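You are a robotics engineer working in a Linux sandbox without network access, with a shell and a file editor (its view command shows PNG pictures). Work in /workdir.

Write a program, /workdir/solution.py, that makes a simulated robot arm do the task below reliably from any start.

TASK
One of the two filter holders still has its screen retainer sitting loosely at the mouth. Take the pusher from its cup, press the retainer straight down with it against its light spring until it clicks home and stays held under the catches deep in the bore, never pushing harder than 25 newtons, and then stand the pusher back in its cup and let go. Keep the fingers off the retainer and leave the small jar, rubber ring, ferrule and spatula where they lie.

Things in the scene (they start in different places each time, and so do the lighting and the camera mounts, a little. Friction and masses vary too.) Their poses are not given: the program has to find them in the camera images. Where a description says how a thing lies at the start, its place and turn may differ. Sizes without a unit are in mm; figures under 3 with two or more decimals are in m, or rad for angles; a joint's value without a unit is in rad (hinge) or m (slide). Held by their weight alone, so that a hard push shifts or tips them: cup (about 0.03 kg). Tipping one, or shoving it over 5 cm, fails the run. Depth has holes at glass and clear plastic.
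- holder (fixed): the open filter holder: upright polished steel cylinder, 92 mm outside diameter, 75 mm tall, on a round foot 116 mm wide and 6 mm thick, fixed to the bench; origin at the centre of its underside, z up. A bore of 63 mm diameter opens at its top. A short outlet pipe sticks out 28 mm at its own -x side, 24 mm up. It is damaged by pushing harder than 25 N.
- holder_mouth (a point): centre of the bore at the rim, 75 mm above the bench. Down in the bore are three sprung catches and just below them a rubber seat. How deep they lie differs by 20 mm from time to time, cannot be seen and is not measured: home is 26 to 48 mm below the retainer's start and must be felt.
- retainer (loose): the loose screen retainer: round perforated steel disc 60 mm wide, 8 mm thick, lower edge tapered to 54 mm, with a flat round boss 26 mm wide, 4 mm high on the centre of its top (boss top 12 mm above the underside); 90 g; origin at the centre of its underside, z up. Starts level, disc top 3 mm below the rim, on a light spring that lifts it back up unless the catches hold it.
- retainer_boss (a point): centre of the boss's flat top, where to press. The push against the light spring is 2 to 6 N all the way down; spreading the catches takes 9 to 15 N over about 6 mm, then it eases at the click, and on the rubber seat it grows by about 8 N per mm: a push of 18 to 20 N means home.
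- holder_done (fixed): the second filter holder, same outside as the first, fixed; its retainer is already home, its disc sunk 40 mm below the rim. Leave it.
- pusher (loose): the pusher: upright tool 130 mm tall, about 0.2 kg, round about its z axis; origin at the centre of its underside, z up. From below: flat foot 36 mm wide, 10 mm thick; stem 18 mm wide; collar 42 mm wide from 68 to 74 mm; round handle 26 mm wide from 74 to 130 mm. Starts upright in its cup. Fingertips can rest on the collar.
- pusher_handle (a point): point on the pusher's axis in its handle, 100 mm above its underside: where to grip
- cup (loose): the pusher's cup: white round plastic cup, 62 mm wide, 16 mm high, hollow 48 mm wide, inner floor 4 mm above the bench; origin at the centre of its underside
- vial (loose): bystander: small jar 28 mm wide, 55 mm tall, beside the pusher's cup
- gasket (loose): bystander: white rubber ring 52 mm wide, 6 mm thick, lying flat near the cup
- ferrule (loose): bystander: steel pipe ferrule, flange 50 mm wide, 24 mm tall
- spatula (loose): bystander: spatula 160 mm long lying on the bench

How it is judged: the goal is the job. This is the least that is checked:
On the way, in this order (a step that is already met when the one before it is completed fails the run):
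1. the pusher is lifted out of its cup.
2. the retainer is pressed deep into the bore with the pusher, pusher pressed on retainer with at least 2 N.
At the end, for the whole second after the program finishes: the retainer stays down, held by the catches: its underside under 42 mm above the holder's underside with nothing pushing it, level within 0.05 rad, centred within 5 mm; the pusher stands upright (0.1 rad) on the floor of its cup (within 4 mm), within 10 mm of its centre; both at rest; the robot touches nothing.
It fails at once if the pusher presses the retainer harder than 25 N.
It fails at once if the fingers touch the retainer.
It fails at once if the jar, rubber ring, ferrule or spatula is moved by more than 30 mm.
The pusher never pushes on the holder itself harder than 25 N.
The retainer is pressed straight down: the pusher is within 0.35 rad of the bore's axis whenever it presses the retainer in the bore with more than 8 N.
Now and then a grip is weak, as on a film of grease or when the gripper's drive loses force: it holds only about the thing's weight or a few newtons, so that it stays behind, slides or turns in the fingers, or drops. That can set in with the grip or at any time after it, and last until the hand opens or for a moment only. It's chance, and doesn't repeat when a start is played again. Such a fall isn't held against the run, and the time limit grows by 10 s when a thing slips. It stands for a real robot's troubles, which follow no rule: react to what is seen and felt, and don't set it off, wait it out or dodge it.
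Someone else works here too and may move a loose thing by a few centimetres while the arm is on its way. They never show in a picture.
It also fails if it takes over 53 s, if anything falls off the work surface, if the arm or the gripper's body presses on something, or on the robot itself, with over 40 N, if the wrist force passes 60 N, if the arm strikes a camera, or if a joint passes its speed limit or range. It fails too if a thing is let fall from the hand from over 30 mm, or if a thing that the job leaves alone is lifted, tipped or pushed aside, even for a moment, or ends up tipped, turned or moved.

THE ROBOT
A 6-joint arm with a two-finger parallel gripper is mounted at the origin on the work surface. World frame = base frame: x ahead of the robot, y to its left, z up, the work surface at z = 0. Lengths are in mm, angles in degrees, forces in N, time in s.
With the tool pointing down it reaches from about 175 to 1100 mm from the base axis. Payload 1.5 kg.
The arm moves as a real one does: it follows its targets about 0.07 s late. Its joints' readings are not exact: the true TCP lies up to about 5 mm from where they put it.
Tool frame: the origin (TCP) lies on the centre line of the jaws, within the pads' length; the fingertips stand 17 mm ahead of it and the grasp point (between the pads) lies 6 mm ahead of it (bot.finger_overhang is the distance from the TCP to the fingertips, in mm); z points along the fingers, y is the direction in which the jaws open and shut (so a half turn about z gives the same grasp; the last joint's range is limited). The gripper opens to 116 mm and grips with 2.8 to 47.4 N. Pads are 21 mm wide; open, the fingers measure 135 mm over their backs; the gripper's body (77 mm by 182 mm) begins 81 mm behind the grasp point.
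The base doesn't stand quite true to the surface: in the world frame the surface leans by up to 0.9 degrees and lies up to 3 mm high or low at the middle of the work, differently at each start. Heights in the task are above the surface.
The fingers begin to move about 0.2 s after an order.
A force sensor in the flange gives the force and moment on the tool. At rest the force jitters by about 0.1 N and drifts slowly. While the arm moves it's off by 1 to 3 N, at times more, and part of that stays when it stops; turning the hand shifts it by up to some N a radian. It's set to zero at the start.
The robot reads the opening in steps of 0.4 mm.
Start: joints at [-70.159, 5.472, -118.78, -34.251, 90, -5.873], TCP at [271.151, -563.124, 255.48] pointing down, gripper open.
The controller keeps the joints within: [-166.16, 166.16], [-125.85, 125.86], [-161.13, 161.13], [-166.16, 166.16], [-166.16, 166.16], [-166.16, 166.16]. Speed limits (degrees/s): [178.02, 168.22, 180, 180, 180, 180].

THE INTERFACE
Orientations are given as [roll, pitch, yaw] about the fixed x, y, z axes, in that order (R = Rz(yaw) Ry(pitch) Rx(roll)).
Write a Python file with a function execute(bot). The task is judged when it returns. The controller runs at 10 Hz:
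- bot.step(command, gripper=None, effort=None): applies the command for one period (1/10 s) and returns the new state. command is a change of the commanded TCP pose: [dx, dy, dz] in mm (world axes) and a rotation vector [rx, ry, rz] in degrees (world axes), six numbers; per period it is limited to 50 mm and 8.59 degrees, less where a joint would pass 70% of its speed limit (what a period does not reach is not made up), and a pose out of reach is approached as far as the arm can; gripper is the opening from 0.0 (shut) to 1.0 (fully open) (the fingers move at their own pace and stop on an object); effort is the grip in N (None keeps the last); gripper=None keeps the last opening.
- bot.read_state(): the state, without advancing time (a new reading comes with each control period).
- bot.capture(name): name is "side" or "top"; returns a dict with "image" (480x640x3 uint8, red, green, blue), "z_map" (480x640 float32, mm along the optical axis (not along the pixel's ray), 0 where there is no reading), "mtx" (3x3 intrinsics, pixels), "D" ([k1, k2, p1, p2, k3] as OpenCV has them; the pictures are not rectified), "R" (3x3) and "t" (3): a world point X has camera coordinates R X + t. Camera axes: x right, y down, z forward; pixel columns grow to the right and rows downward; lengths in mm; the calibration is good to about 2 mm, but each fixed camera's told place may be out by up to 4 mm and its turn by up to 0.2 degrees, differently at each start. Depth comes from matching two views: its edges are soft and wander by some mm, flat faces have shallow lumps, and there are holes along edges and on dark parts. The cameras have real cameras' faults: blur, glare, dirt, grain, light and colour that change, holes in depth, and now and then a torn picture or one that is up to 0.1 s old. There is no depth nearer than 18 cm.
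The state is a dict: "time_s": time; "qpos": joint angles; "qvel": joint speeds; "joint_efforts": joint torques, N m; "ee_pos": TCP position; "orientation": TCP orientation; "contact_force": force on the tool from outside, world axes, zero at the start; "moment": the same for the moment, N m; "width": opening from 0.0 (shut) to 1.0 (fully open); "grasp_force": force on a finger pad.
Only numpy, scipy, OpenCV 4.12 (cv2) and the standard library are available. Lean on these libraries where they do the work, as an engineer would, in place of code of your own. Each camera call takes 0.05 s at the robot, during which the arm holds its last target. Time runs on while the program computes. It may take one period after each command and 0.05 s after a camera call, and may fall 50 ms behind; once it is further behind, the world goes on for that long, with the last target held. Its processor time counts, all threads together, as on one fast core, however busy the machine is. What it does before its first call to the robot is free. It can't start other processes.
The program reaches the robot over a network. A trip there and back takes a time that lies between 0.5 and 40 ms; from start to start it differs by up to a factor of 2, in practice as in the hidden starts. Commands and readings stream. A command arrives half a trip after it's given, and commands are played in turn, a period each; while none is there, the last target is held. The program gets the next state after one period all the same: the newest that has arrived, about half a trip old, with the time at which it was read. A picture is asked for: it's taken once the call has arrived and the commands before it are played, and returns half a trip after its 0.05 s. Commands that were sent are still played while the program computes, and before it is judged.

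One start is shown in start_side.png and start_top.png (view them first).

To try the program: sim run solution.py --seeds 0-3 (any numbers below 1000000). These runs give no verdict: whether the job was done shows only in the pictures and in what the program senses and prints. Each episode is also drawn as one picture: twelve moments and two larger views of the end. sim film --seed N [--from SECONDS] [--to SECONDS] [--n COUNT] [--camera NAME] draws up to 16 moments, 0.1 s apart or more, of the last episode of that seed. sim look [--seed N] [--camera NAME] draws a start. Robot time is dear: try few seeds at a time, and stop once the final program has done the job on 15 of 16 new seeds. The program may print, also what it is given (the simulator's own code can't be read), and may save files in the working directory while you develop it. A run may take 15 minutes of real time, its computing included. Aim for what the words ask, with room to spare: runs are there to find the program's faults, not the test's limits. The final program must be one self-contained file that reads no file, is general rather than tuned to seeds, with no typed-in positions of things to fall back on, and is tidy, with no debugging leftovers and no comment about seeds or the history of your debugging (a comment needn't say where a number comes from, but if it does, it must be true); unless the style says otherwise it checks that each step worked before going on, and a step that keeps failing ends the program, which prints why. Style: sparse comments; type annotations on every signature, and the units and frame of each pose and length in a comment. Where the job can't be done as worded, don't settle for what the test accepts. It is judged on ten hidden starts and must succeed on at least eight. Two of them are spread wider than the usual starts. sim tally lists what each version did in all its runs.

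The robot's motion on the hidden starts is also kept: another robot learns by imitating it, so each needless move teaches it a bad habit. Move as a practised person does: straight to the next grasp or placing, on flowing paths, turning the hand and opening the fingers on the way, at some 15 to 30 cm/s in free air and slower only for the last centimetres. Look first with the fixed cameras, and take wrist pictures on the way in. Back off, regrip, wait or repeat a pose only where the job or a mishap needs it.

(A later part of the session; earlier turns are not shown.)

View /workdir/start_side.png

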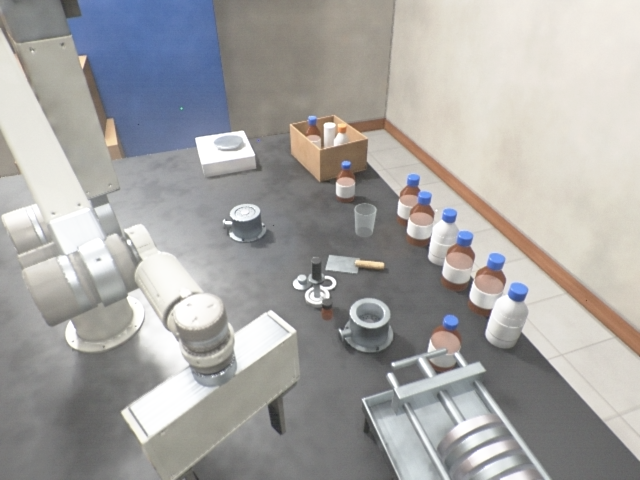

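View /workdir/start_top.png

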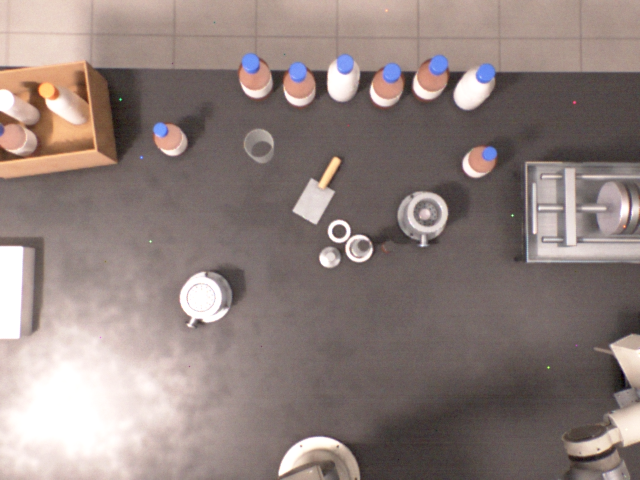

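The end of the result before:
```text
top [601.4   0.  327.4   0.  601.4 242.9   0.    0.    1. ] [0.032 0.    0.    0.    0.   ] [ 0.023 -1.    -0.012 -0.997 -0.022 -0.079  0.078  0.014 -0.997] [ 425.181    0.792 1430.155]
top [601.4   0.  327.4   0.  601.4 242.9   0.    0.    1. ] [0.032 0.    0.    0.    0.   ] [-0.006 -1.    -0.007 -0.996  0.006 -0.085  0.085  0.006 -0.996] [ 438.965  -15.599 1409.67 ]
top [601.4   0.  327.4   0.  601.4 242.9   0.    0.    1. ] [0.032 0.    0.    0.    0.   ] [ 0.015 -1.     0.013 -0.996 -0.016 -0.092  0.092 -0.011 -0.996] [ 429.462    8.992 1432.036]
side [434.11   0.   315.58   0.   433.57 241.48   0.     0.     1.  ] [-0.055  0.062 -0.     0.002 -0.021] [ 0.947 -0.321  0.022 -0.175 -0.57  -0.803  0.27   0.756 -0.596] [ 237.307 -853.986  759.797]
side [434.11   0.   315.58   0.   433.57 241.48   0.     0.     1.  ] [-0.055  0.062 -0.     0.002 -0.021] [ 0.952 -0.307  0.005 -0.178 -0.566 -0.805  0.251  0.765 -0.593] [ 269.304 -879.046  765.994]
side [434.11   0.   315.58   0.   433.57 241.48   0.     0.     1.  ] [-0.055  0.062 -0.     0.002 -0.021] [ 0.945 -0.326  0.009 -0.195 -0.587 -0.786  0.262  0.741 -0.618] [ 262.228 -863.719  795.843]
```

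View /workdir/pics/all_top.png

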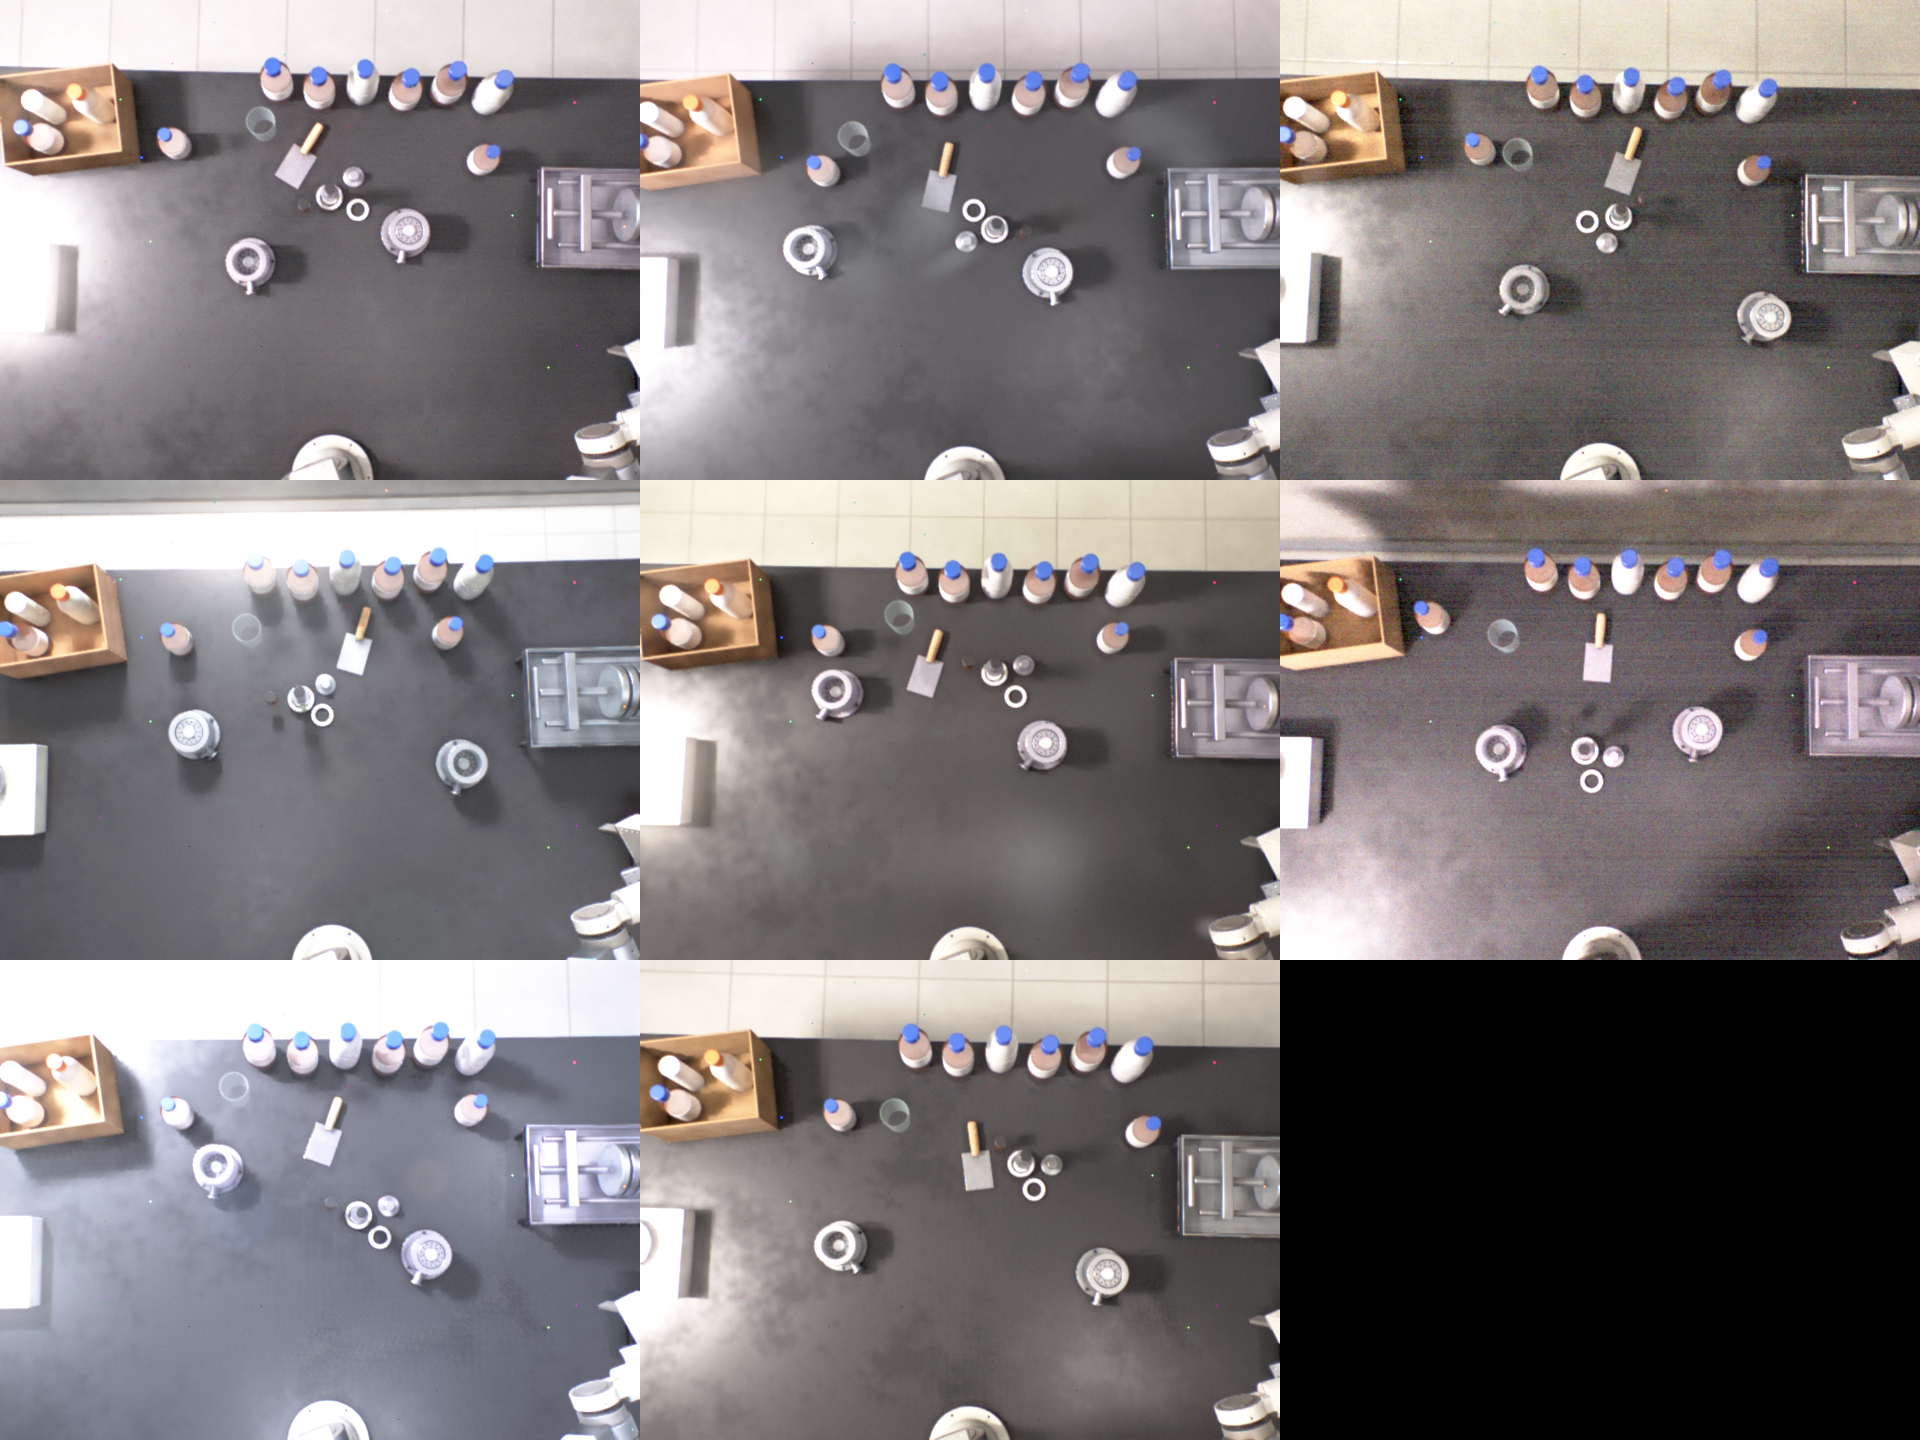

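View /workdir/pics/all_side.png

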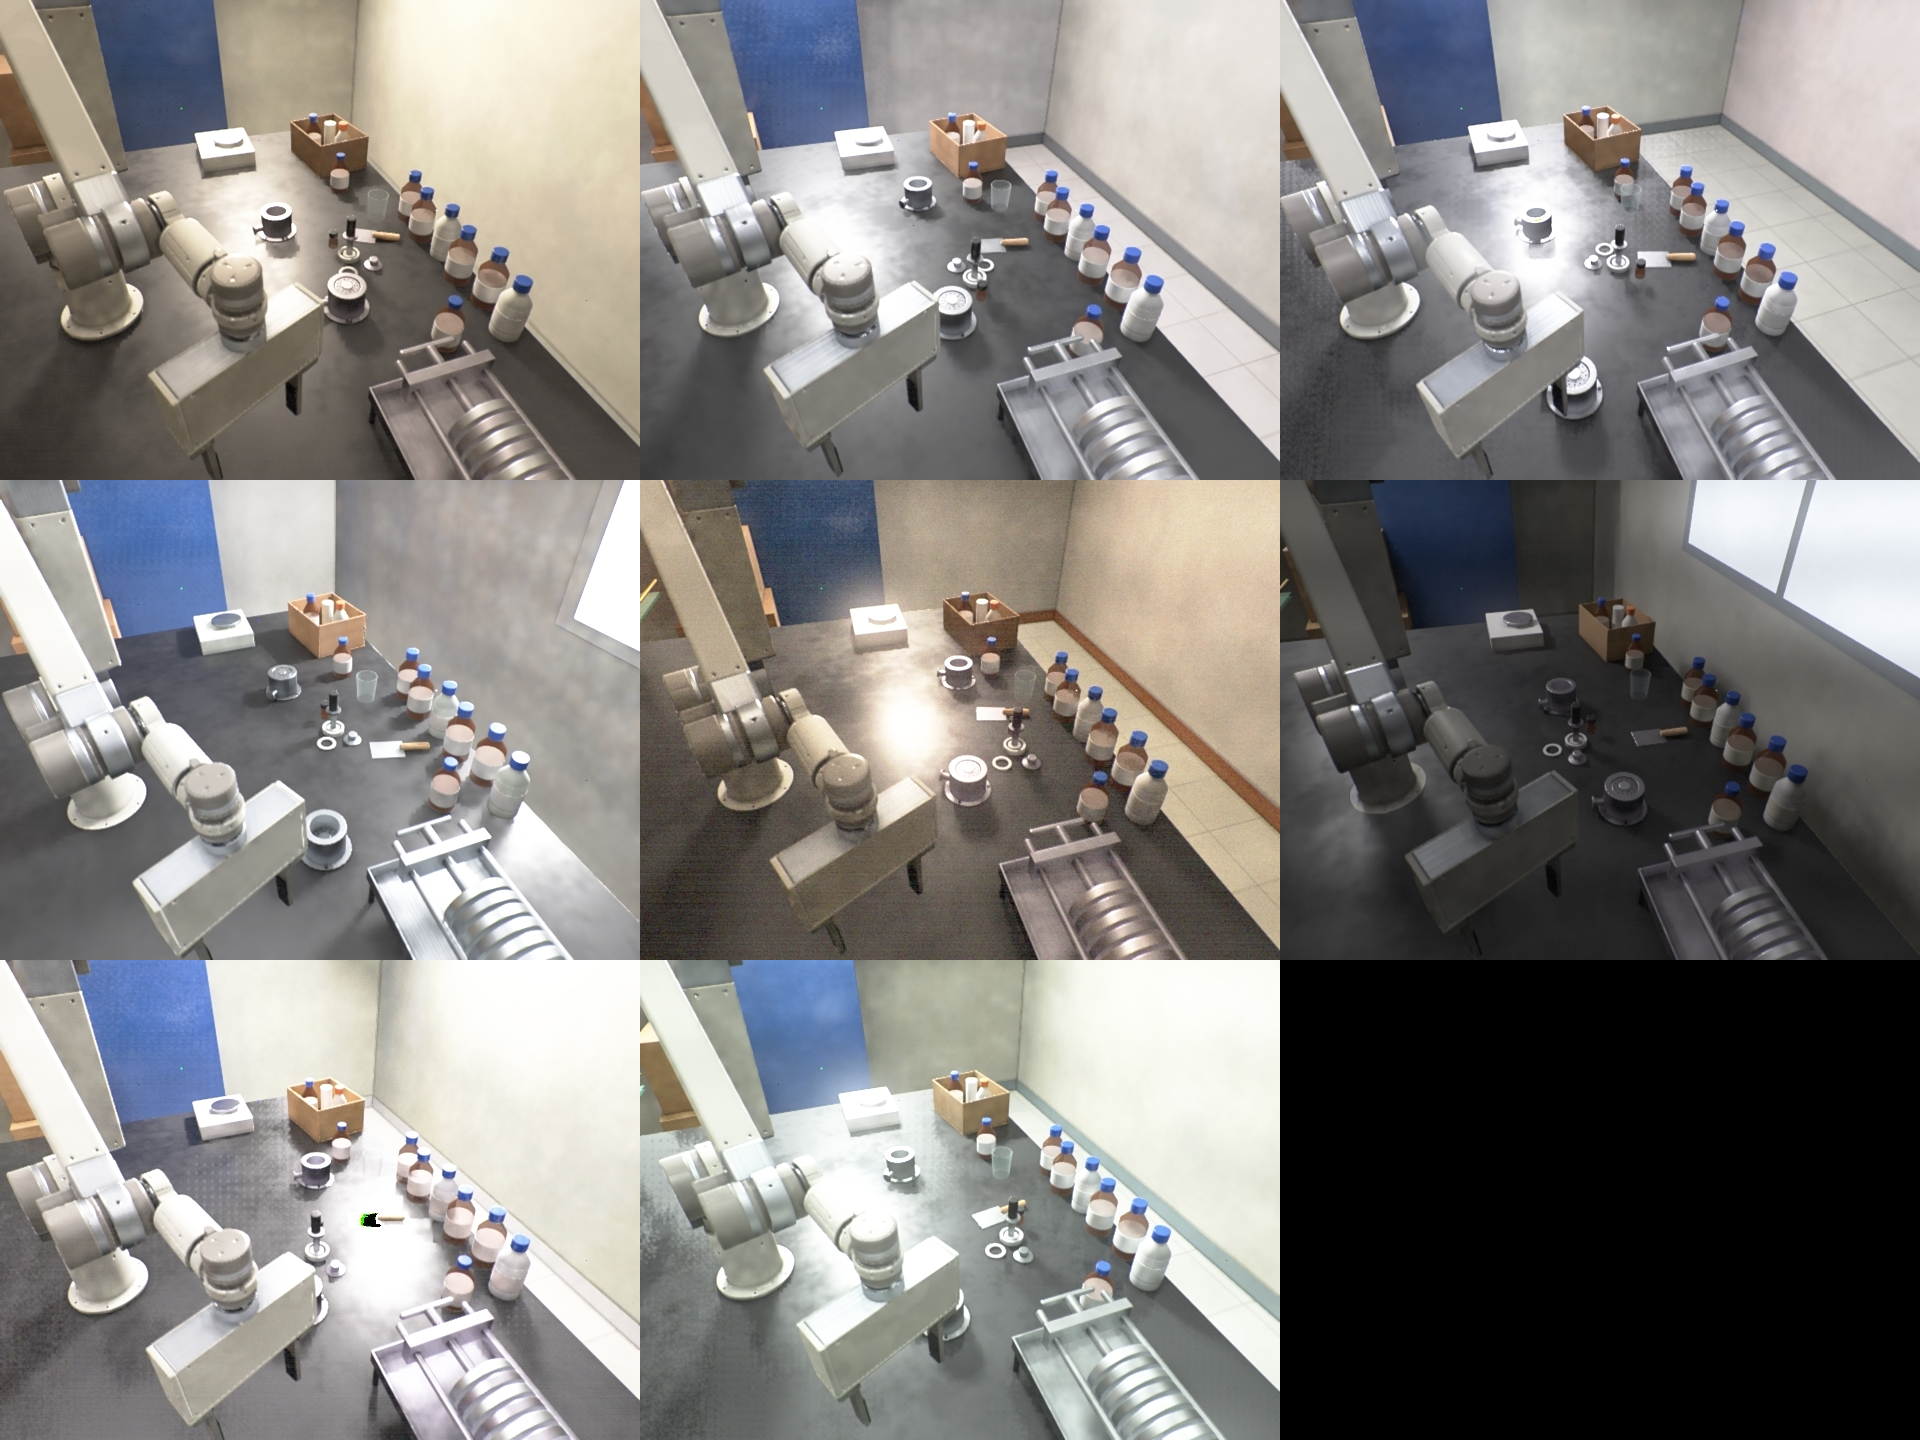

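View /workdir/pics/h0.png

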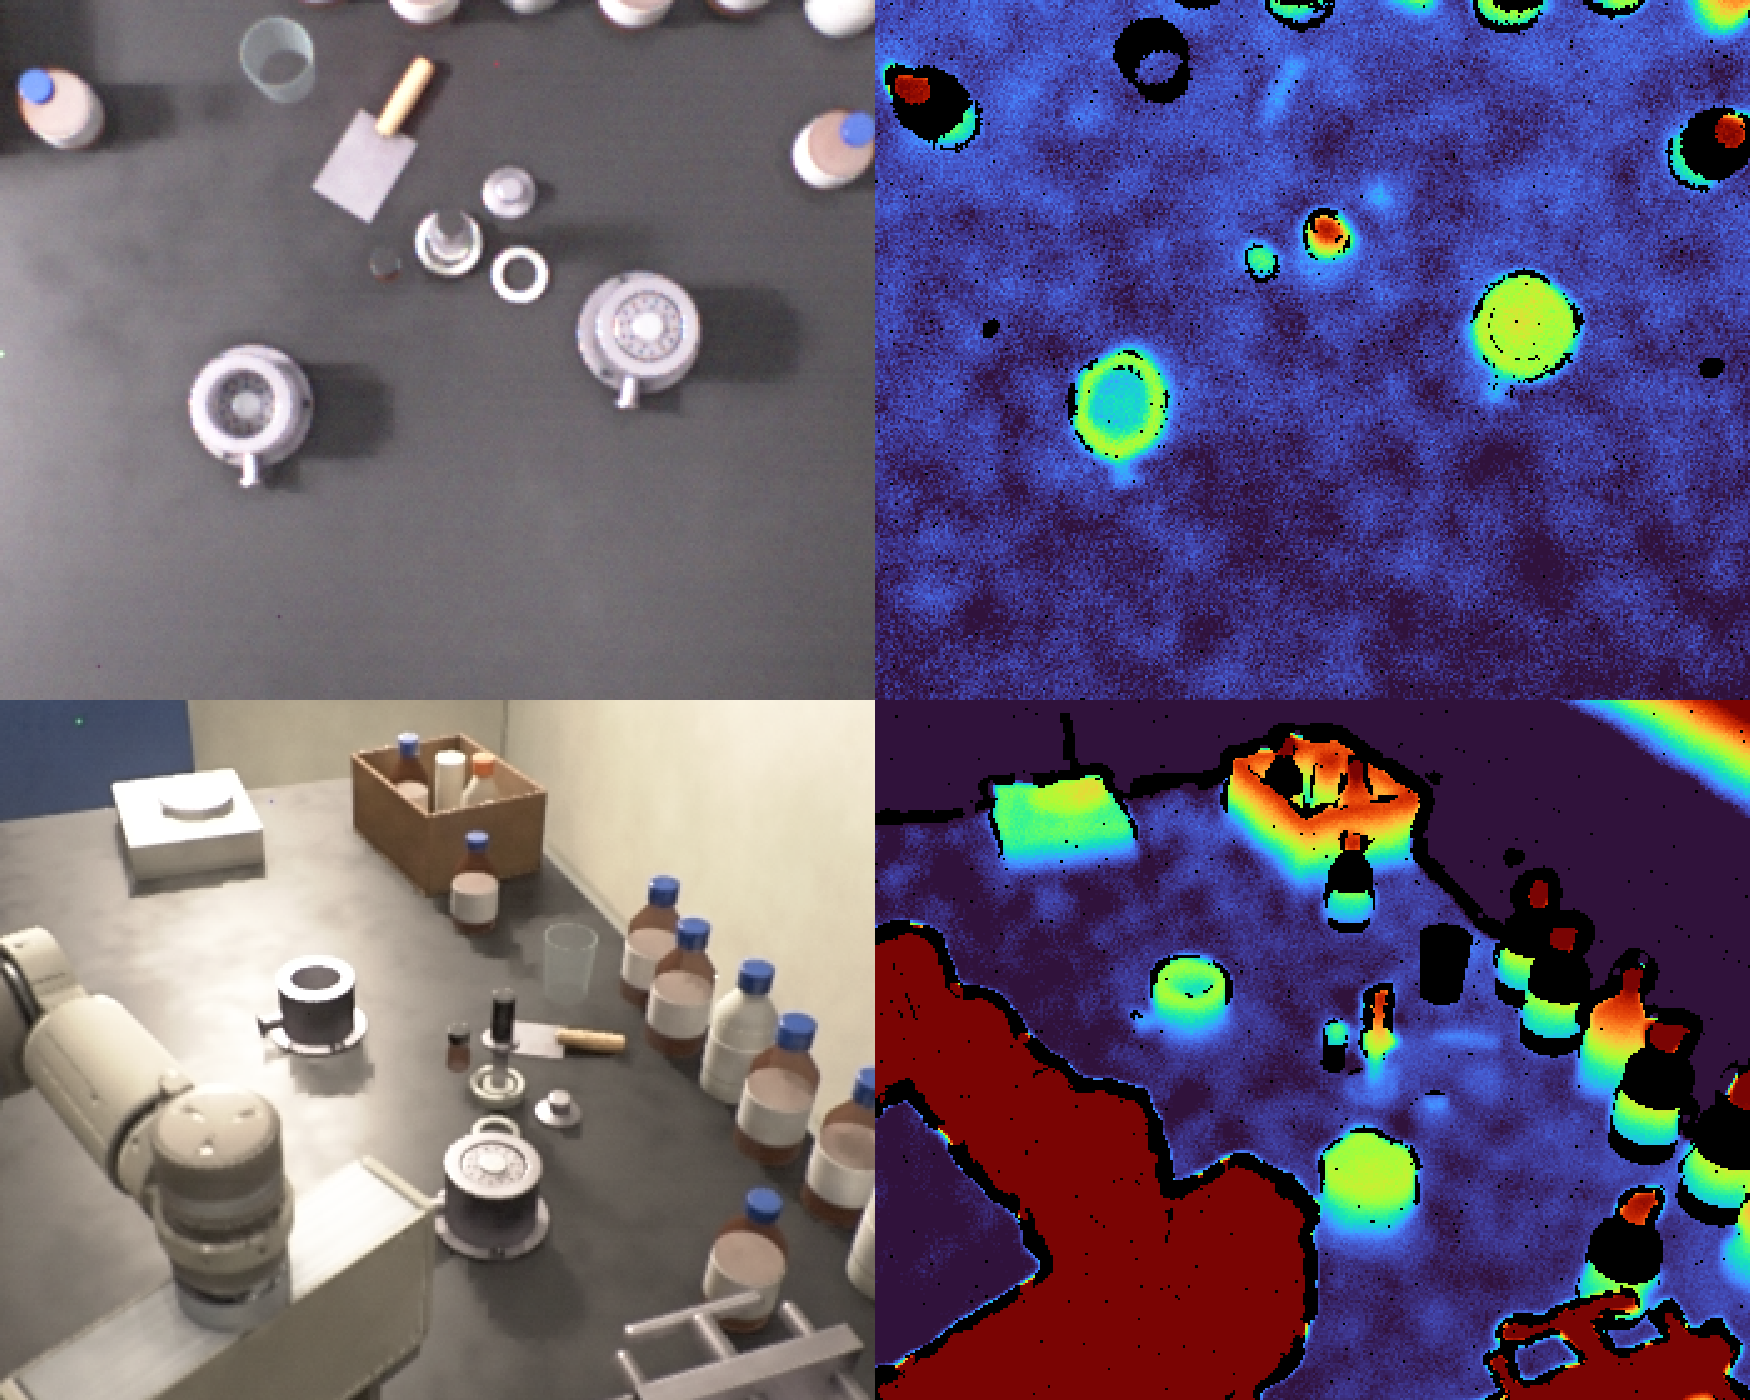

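```bash
cd /workdir; cat > vis.py <<'E'
import numpy as np, cv2
from functools import cached_property
UP=np.array([0.,0,1])
def unit(v): return v/np.linalg.norm(v,axis=-1,keepdims=True)
class View:
    def __init__(s,c):
        s.img=c['image'];s.z=c['z_map'];s.K=np.array(c['mtx'],float);s.D=np.array(c['D'],float);s.R=np.array(c['R']);s.t=np.array(c['t']);s.eye=-s.R.T@s.t
    def project(s,P):
        return cv2.projectPoints(np.asarray(P,float).reshape(-1,3),cv2.Rodrigues(s.R)[0],s.t,s.K,s.D)[0].reshape(-1,2)
    def rays(s,px):
        p=cv2.undistortPoints(np.asarray(px,float).reshape(-1,1,2),s.K,s.D).reshape(-1,2)
        return np.c_[p,np.ones(len(p))]@s.R
    @cached_property
    def cloud(s):
        u,v=np.meshgrid(np.arange(80)*8+3.5,np.arange(60)*8+3.5)
        r=cv2.resize(s.rays(np.dstack([u,v])).reshape(60,80,3).astype(np.float32),(640,480))
        return r*np.where(s.z>0,s.z,np.nan)[...,None]+s.eye.astype(np.float32)
    @cached_property
    def grad(s):
        g=cv2.GaussianBlur(np.sqrt(cv2.cvtColor(s.img,cv2.COLOR_RGB2GRAY).astype(np.float32)+4),(0,0),.6)
        return cv2.merge([cv2.Scharr(g,-1,1,0,scale=1/32),cv2.Scharr(g,-1,0,1,scale=1/32)])
    def plane(s):
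        P=s.cloud[::4,::4].reshape(-1,3);P=P[(abs(P[:,2])<25)&(P[:,0]>200)&(P[:,0]<800)&(abs(P[:,1])<450)]
        A=np.c_[P[:,:2],np.ones(len(P))];k=np.ones(len(P),bool)
        for tol in (12,8,6,6):
            c=np.linalg.lstsq(A[k],P[k,2],rcond=None)[0];k=abs(A@c-P[:,2])<tol
        return c
# (inner r, outer r, z0, z1)
HOLDER=[(0,58,0,6),(31.5,46,6,75),(0,30,6,72),(0,13,72,76)]
PUSHER=[(0,18,0,10),(0,9,10,68),(0,21,68,74),(0,13,74,130)]
CUP=[(0,24,0,4),(24,31,0,16)]
def outline(view,parts,base,axis=UP,also=()):
    e=view.eye-base;a=unit(e-axis*(e@axis));b=np.cross(axis,a);F=np.array([a,b,axis])
    pts=[];tan=[]
    for ri,ro,z0,z1 in parts:
        for r,z in {(ro,z0),(ro,z1),(ri,z1)}:
            if r:
                t=np.linspace(0,2*np.pi,int(2*r),endpoint=False)
                pts.append(np.c_[r*np.cos(t),r*np.sin(t),z+0*t]);tan.append(np.c_[-np.sin(t),np.cos(t),0*t])
        z=np.arange(z0+1.5,z1,3)
        for sg in(-1,1):
            pts.append(np.c_[0*z,sg*ro+0*z,z]);tan.append(np.c_[0*z,0*z,1+0*z])
    pts=np.vstack(pts);tan=np.vstack(tan)
    q=pts[:,None]+np.arange(1.5,130,2.5)[:,None]*unit(F@e-pts)[:,None]
    r=np.hypot(q[...,0],q[...,1]);z=q[...,2];hid=np.zeros(len(pts),bool)
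    for ri,ro,z0,z1 in list(parts)+list(also): hid|=((r>=ri+.2*(ri>0))&(r<ro-.2)&(z>z0)&(z<z1)).any(1)
    P=base+pts[~hid]@F;px=view.project(P);d=view.project(P+tan[~hid]@F)-px
    return px,d[:,::-1]*[1,-1]/np.linalg.norm(d,axis=1).max()
def match(view,px,n,reach,step):
    o=np.arange(-reach,reach+step/2,step);S=np.dstack(np.meshgrid(o,o)).reshape(-1,2)
    g=cv2.remap(view.grad,(S[:,None]+px).astype(np.float32),None,cv2.INTER_CUBIC if step<1 else cv2.INTER_LINEAR)
    n=n.astype(np.float32);nn=unit(n);w=np.linalg.norm(n,axis=1)
    al=abs(g[...,0]*nn[:,0]+g[...,1]*nn[:,1]);ac=abs(g[...,0]*nn[:,1]-g[...,1]*nn[:,0])
    sc=((al-ac)/(al+ac+.6))@w/w.sum()
    i=sc.argmax();return S[i],sc[i]
def fit(view,parts,base,plane,lift=0,reach=6,also=()):
    base=np.array([base[0],base[1],plane@[base[0],base[1],1]+lift]);ax=unit(np.r_[-plane[:2],1])
    for rc,st in((reach,1),(1,.2)):
        px,n=outline(view,parts,base,ax,also);sh,sc=match(view,px,n,rc,st)
        mid=np.mean([p[3] for p in parts]);ref=base+ax*mid
        r=view.rays(view.project(ref)+sh)[0];base=view.eye+r*((ref-view.eye)@ax)/(r@ax)-ax*mid
    return base,sc,px+sh
def heights(view,plane):
    P=view.cloud;return P[...,2]-(P[...,0]*plane[0]+P[...,1]*plane[1]+plane[2])
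def ring(r0,r1,s):
    n=int(r1/s)+1;y,x=np.mgrid[-n:n+1,-n:n+1];r=np.hypot(x,y)*s;k=((r>=r0)&(r<=r1)).astype(np.float32);return k/k.sum()
def share(m,r0,r1,s): return cv2.filter2D(m.astype(np.float32),-1,ring(r0,r1,s))
def peaks(sc,n,rad):
    sc=sc.copy();o=[]
    for i in range(n):
        _,m,_,p=cv2.minMaxLoc(sc);o.append((p,m));cv2.circle(sc,p,rad,-9,-1)
    return o
def at(view,p,plane,h):
    r=view.rays(p)[0];n=np.r_[-plane[:2],1];return view.eye+r*(plane[2]+h-n@view.eye)/(n@r)
E
cat > t1.py <<'E'
from vis import *
import pickle,glob,time
np.set_printoptions(precision=1,suppress=True)
rows=[]
def crop(v,px,img=None):
    c=np.round((px.min(0)+px.max(0))/2).astype(int)-36;im=cv2.resize((v.img[...,::-1] if img is None else img)[c[1]:c[1]+72,c[0]:c[0]+72],None,fx=3.5,fy=3.5,interpolation=cv2.INTER_CUBIC)
    if img is None:
      for p in (px-c+.5)*3.5-.5: cv2.circle(im,tuple(np.round(p).astype(int)),0,(0,0,255),-1)
    return im
for f in sorted(glob.glob('data/g_*')):
    d=pickle.load(open(f,'rb'));t0=time.time();T=View(d['top'][0]);S=View(d['side'][0]);pt=T.plane();ps=S.plane()
    print('plane',pt[:2]*1000,pt@[500,0,1],ps[:2]*1000,ps@[500,0,1])
    h=heights(T,pt);s=(T.eye[2]-75)/T.K[0,0]
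    sc=share(abs(h-72)<17,33,43,s)-share(h>40,58,72,s)
    pk=peaks(sc,3,40);inner=[np.nanmedian(h[p[1]-7:p[1]+8,p[0]-7:p[0]+8]) for p,m in pk];print(' holders',[round(m,2) for p,m in pk],np.array(inner))
    H=at(T,pk[int(inner[1]>inner[0])][0],pt,75)
    sc=share(abs(h-115)<30,0,11,s)+share(h<35,36,48,s)-1;pk=peaks(sc,3,20);print(' pusher',[round(m,2) for p,m in pk]);P=at(T,pk[0][0],pt,120)
    row=[];PP=[(a,b,c+4,e+4) for a,b,c,e in PUSHER]
    for nm,parts,b,also in(('H',HOLDER,H,()),('P',PP,P,CUP),('C',CUP,P,PP)):
        for key,pl in(('top',pt),('side',ps)):
            r=[fit(View(c),parts,b,pl,also=also) for c in d[key]]
            print('  ',nm,key,*[x[0][:2] for x in r],round(r[0][1],2),b[:2] if key=='top' else '')
            row.append(crop(View(d[key][0]),r[0][2]))
            if nm=='P':
                v=View(d[key][0]);hh=heights(v,pl);c=cv2.applyColorMap(np.clip(np.nan_to_num(hh+10)*255/150,0,255).astype(np.uint8),cv2.COLORMAP_TURBO);c[v.z==0]=0;row.append(crop(v,r[0][2],c))
    rows.append(np.hstack(row))
cv2.imwrite('pics/fit.png',np.vstack(rows))
E
python3 t1.py
```

View /workdir/pics/fit.png

```text
plane [14.7  2. ] -2.8445687130720154 [12.3 -0.4] -6.032107586886028
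 holders [0.98, 0.81, 0.46] [75.5 37.2 60.3]
 pusher [0.98, 0.75, 0.74]
   H top [ 565.7 -164.1] [ 565.7 -164.1] [ 565.7 -164.1] 0.4 [ 565.2 -164.6]
   H side [ 568.4 -160.5] [ 568.4 -160.5] [ 568.4 -160.5] 0.4 
   P top [636.  11.] [636.  11.] [636.  11.] 0.3 [642.8  15.7]
   P side [649.4  20.4] [649.4  20.4] [649.4  20.4] 0.29 
   C top [648.   19.2] [648.   19.2] [648.   19.2] 0.61 [642.8  15.7]
   C side [647.7  21.7] [647.7  21.7] [647.7  21.7] 0.32 
plane [-1.3  8.8] 8.853327334911334 [-4.4 10.6] 7.317418535286334
 holders [0.95, 0.9, 0.44] [76.4 34.5  nan]
 pusher [0.99, 0.78, 0.74]
   H top [ 488.8 -190.9] [ 488.8 -190.9] [ 488.8 -190.9] 0.42 [ 488.8 -189.1]
   H side [ 484.  -198.4] [ 484.  -198.4] [ 484.  -198.4] 0.34 
   P top [585.5 -68.1] [585.9 -68.6] [585.4 -68.6] 0.37 [586.4 -65. ]
   P side [582.5 -75.7] [583.  -75.9] [583.  -75.9] 0.26 
   C top [589.6 -69.2] [589.6 -69.2] [589.6 -69.2] 0.68 [586.4 -65. ]
   C side [583.6 -77.5] [583.6 -77.5] [583.6 -77.5] 0.32 
plane [4.5 9.7] -1.9082996786731496 [ 6.1 10.2] -7.387368883323205
 holders [0.99, 0.88, 0.52] [72.  37.2 58.2]
 pusher [0.91, 0.76, 0.75]
   H top [ 393.9 -374.3] [ 393.9 -374.3] [ 393.9 -374.3] 0.42 [ 393.4 -372.9]
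   H side [ 393.7 -367.7] [ 393.7 -367.7] [ 393.7 -367.7] 0.33 
   P top [609.9 -35.8] [610.4 -35.8] [609.9 -35.8] 0.26 [617.1 -26.1]
   P side [627.1 -19.6] [627.1 -19.6] [627.1 -19.6] 0.29 
   C top [624.9 -31.8] [624.4 -31.8] [624.9 -31.8] 0.62 [617.1 -26.1]
   C side [624.5 -22.4] [624.5 -22.4] [624.5 -22.4] 0.46 
plane [-12.2   2.5] -0.833481675716369 [-13.3  -1.4] -1.4556411160101597
 holders [0.97, 0.87, 0.34] [74.6 36.  61.2]
 pusher [0.97, 0.75, 0.75]
   H top [538.1 321.9] [538.1 321.9] [538.1 321.9] 0.4 [534.8 316.5]
   H side [541.6 307.3] [541.6 307.3] [541.6 307.3] 0.32 
   P top [605.7  76.7] [605.2  76.7] [605.7  76.7] 0.25 [615.2  71.6]
   P side [619.3  55.7] [619.3  55.7] [619.3  55.7] 0.27 
   C top [616.6  68.7] [616.6  68.7] [616.6  68.7] 0.55 [615.2  71.6]
   C side [620.1  56.7] [620.1  56.7] [620.1  56.7] 0.4 
plane [-8.8 -2.9] -1.351341662883362 [-11.6  -0.9] 4.441203365128621
 holders [0.99, 0.92, 0.44] [73.7 39.  56.7]
 pusher [0.97, 0.76, 0.75]
   H top [ 514.4 -165.5] [ 514.4 -165.5] [ 512.5 -165.5] 0.41 [ 515.3 -164.6]
   H side [ 515.1 -165.3] [ 515.3 -164.6] [ 515.3 -164.6] 0.39 
   P top [671.  -48.2] [671.  -48.2] [671.  -48.2] 0.25 [685.  -52.7]
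   P side [684.5 -48.1] [684.5 -48.1] [684.5 -48.1] 0.24 
   C top [684.4 -49.3] [684.4 -49.3] [684.4 -49.3] 0.59 [685.  -52.7]
   C side [684.  -50.7] [684.  -50.7] [684.  -50.7] 0.4 
plane [-11.1  -0.8] 6.360312036033433 [-9.2  0.5] 7.835022198481927
 holders [0.97, 0.91, 0.43] [77.4 40.3 60. ]
 pusher [1.0, 0.78, 0.68]
   H top [ 545.7 -220. ] [ 545.7 -220. ] [ 545.7 -220. ] 0.42 [ 547.5 -219.1]
   H side [ 545.5 -219.2] [ 545.5 -219.2] [ 545.5 -219.2] 0.35 
   P top [493.4  40.2] [493.4  40.2] [493.4  39.7] 0.36 [490.3  35.6]
   P side [496.4  37.8] [496.4  37.8] [496.4  37.8] 0.22 
   C top [494.4  43.2] [494.4  43.2] [494.9  43.2] 0.54 [490.3  35.6]
   C side [496.9  41.2] [496.9  41.2] [496.9  41.2] 0.36 
plane [ 0.6 12.2] -4.520187276344966 [ 0.9 14.9] 3.975689972432281
 holders [0.96, 0.85, 0.4] [38.1 71.8 60.9]
 pusher [0.95, 0.77, 0.75]
   H top [ 424.6 -232.6] [ 424.2 -232.6] [ 424.6 -232.6] 0.35 [ 423.7 -234.4]
   H side [ 424.3 -235.2] [ 424.2 -235.8] [ 424.3 -235.2] 0.11 
   P top [514.3 -74.9] [514.3 -74.9] [514.3 -74.9] 0.32 [508.5 -74.4]
   P side [515.3 -77.8] [515.3 -77.8] [515.3 -77.8] 0.32 
   C top [518.4 -75.5] [518.4 -75.5] [518.4 -75.5] 0.58 [508.5 -74.4]
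   C side [517.2 -79.3] [517.2 -79.3] [517.2 -79.3] 0.36 
plane [ 9.3 11.5] -5.530884387348611 [ 5.3 11.6] 2.7132936869159296
 holders [0.92, 0.91, 0.45] [37.  70.9 61.4]
 pusher [0.96, 0.76, 0.75]
   H top [ 401.1 -296.2] [ 401.1 -296.2] [ 401.1 -296.2] 0.42 [ 398.8 -294.9]
   H side [ 398.9 -293.2] [ 399.3 -293.4] [ 399.3 -293.4] 0.15 
   P top [640.  -98.6] [639.5 -99.6] [639.5 -99.6] 0.26 [ 649.9 -110.2]
   P side [ 646.9 -103.1] [ 646.9 -103.1] [ 646.9 -103.1] 0.24 
   C top [ 651.6 -104.9] [ 651.6 -104.9] [ 651.6 -104.9] 0.66 [ 649.9 -110.2]
   C side [ 647.2 -103.3] [ 647.2 -103.3] [ 647.2 -103.3] 0.38 
numpy/lib/_nanfunctions_impl.py:1214: RuntimeWarning: Mean of empty slice
  return np.nanmean(a, axis, out=out, keepdims=keepdims)
```

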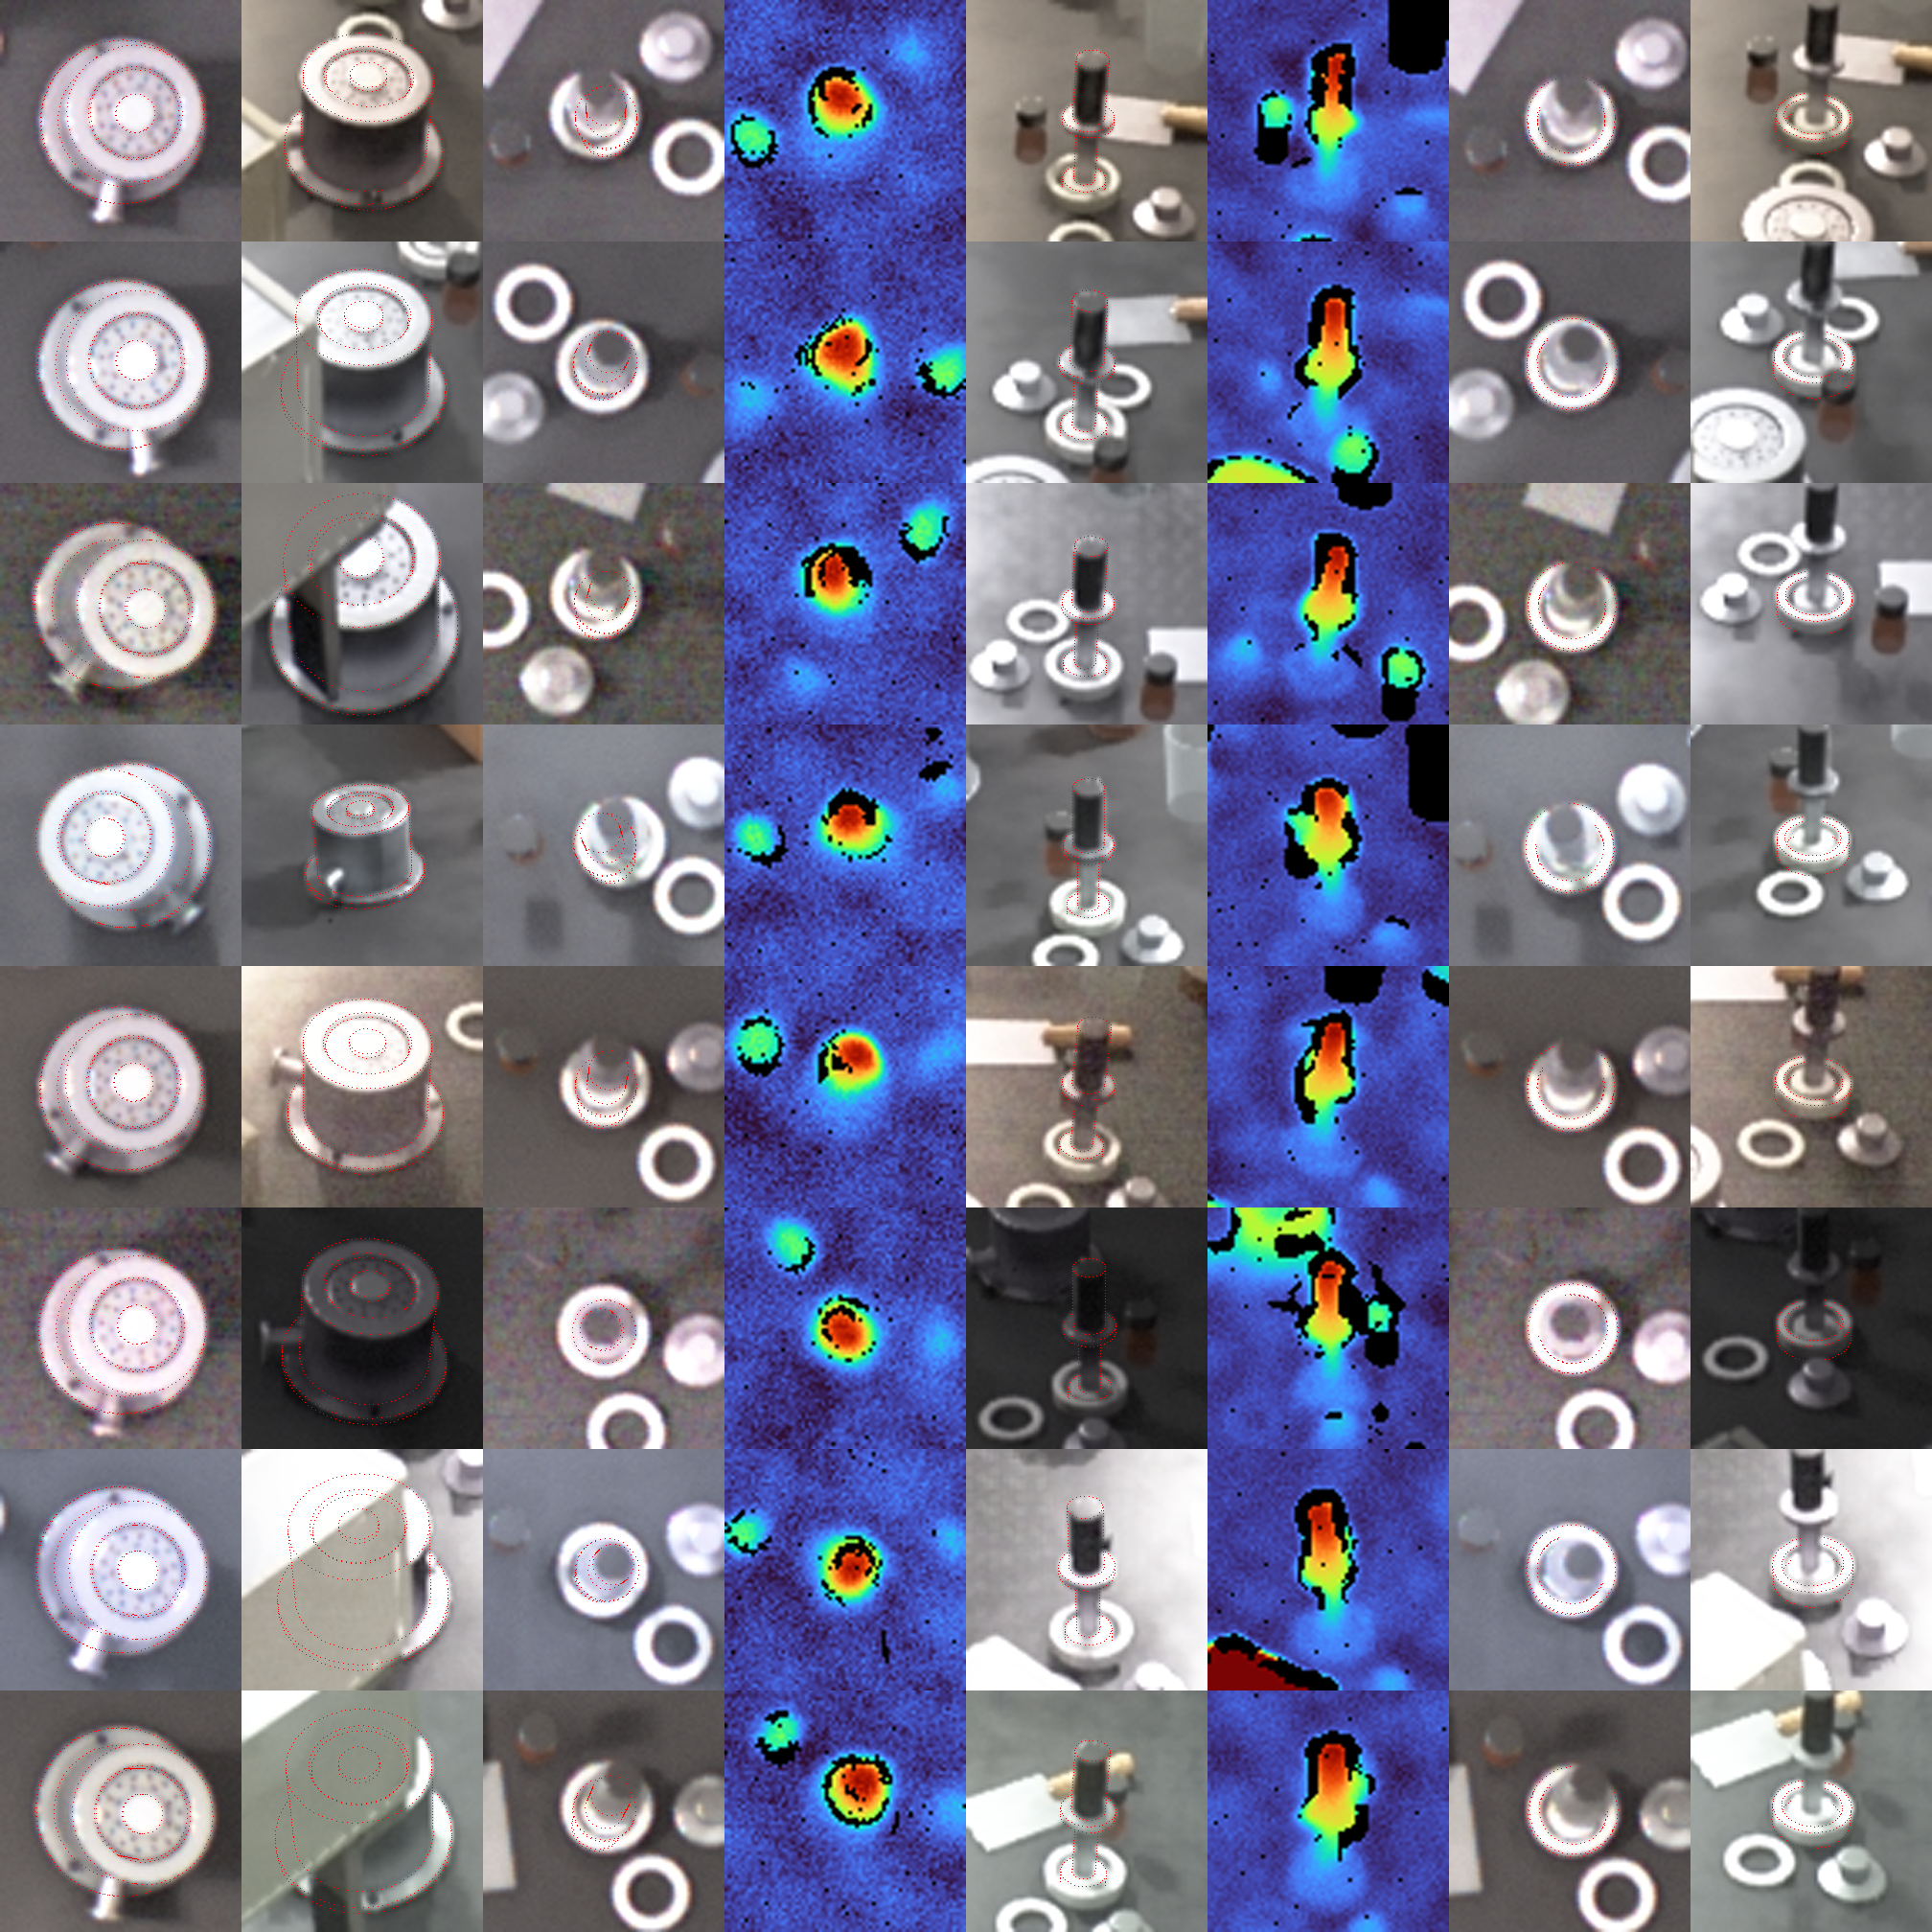

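```bash
cd /workdir; cp vis.py exp1.py; cat >> exp1.py <<'E'
import pickle,time
from scipy.spatial.transform import Rotation as Rot
def execute(bot):
    np.set_printoptions(precision=1,suppress=True)
    log={'st':[],'cap':[]}
    def cap(n,tag):
        c=bot.capture(n);log['cap'].append((tag,n,c,bot.read_state()));return View(c)
    T=cap('top','start');S=cap('side','start');pt=T.plane();ps=S.plane()
    h=heights(T,pt);s=(T.eye[2]-75)/T.K[0,0]
    pk=peaks(share(abs(h-72)<17,33,43,s)-share(h>40,58,72,s),2,40);inner=[np.nanmedian(h[p[1]-7:p[1]+8,p[0]-7:p[0]+8]) for p,m in pk]
    H=at(T,pk[int(inner[1]>inner[0])][0],pt,75)
    P=at(T,peaks(share(abs(h-115)<30,0,11,s)+share(h<35,36,48,s)-1,1,20)[0][0],pt,120)
    PP=[(a,b,c+4,e+4) for a,b,c,e in PUSHER]
    H=fit(T,HOLDER,H,pt)[0];Ct=fit(T,CUP,P,pt,also=PP)[0];Cs=fit(S,CUP,Ct,ps,also=PP)[0];Ps=fit(S,PP,Ct,ps,also=CUP)[0]
    P=Ct+Ps-Cs;log.update(H=H,Ct=Ct,Cs=Cs,Ps=Ps,pt=pt,ps=ps)
    z0=pt@[500,0,1]*.8;P[2]-=z0;H[2]-=z0
    st=bot.read_state();cmd=[st['ee_pos'].copy(),Rot.from_euler('xyz',st['orientation'],degrees=True)]
    def step(p,R=None,tag='',**k):
        R=R or cmd[1];st=bot.step(np.r_[p-cmd[0],(R*cmd[1].inv()).as_rotvec(degrees=True)],**k);cmd[:]=p.copy(),R;log['st'].append((tag,p.copy(),st));return st
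    def go(p,T,R=None,tag='',**k):
        p0,R0=cmd;w=((R or R0)*R0.inv()).as_rotvec();n=int(T*10)
        for i in range(1,n+1):
            u=i/n;u=u*u*(3-2*u);st=step(p0+(p-p0)*u,Rot.from_rotvec(w*u)*R0,tag,**k)
        return st
    d=P-S.eye;yaw=np.degrees(np.arctan2(d[1],d[0]))-180
    R=Rot.from_euler('xyz',[180,0,yaw],degrees=True)
    go(P+[0,0,200],3.5,R,'go',gripper=.6);go(cmd[0],.3);cap('top','hover');cap('side','hover')
    go(P+[0,0,104],1.2,tag='down');go(cmd[0],.3);cap('top','low');cap('side','low')
    go(cmd[0],1.2,tag='close',gripper=0,effort=40);cap('side','shut')
    go(P+[0,0,200],1,tag='lift');go(cmd[0],.3);cap('side','lift')
    go(H+[0,0,200],1.5,tag='carry');go(H+[0,0,186],.5,tag='carry');st=go(cmd[0],.4,tag='tare');cap('side','over');cap('top','over')
    f0=st['contact_force'][2];top=cmd[0][2]
    for i in range(150):
        f=st['contact_force'][2]-f0
        if f>17:break
        st=step(cmd[0]-[0,0,1.5 if top-cmd[0][2]<22 else min(.7,(20-f)/25)],tag='press')
    go(cmd[0],.4,tag='hold');cap('side','home')
    go(H+[0,0,200],1,tag='up');cap('side','after');go(P+[0,0,200],1.5,tag='back');cap('side','back');cap('top','back');st=go(P+[0,0,110],1,tag='back');f0=st['contact_force'][2]
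    for i in range(20):
        st=step(cmd[0]-[0,0,.7],tag='place')
        if st['contact_force'][2]-f0>3:break
    go(cmd[0],.8,tag='open',gripper=.6);go(P+[0,0,200],1,tag='away');cap('side','end')
    f='data/e_%d.pkl'%time.time_ns();pickle.dump(log,open(f,'wb'));print(f,P,H,Ct,Cs,Ps)
E
sim run exp1.py --seeds 0-3
```

```text
seed 0: ran (25.06 s, 0.09 s of it while the program computed)
  peaks (forces smoothed over 0.04 s; joint_speed as a share of its limit): {'wrist_N': 16.31, 'joint_speed': 0.26}
  printed:
    data/e_1799213077917305468.pkl [588.4 -68.2   1.1] [ 488.8 -190.9    0.1] [589.6 -69.2   8.1] [583.9 -77.4   6.4] [582.7 -76.4   6.4]
seed 1: ran (28.07 s, 0.07 s of it while the program computed)
  peaks (forces smoothed over 0.04 s; joint_speed as a share of its limit): {'wrist_N': 16.25, 'joint_speed': 0.3}
  printed:
    data/e_1799213087517049405.pkl [615.4  67.8  -1.4] [538.1 321.9   0.2] [616.6  68.7  -2.1] [620.3  57.3  -3.4] [619.1  56.5  -3.4]
seed 2: ran (27.18 s, 0.09 s of it while the program computed)
  peaks (forces smoothed over 0.04 s; joint_speed as a share of its limit): {'wrist_N': 16.01, 'joint_speed': 0.28}
  printed:
    data/e_1799213079491244914.pkl [627.3 -28.8  -0.1] [ 393.9 -374.3   -4.5] [624.9 -31.8  -1.7] [624.5 -22.   -6.8] [627.  -19.   -6.8]
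seed 3: ran (25.07 s, 0.09 s of it while the program computed)
  peaks (forces smoothed over 0.04 s; joint_speed as a share of its limit): {'wrist_N': 15.72, 'joint_speed': 0.3}
  printed:
    data/e_1799213078534201100.pkl [649.3  17.8   1.7] [ 565.7 -164.1    0.1] [648.   19.2  -0.6] [647.6  21.2  -4. ] [648.9  19.9  -4. ]
seed 0 drawn, picture: /workdir/pics/film_12_0.png
seed 1 drawn, picture: /workdir/pics/film_12_1.png
seed 2 drawn, picture: /workdir/pics/film_12_2.png
seed 3 drawn, picture: /workdir/pics/film_12_3.png
4 run
```

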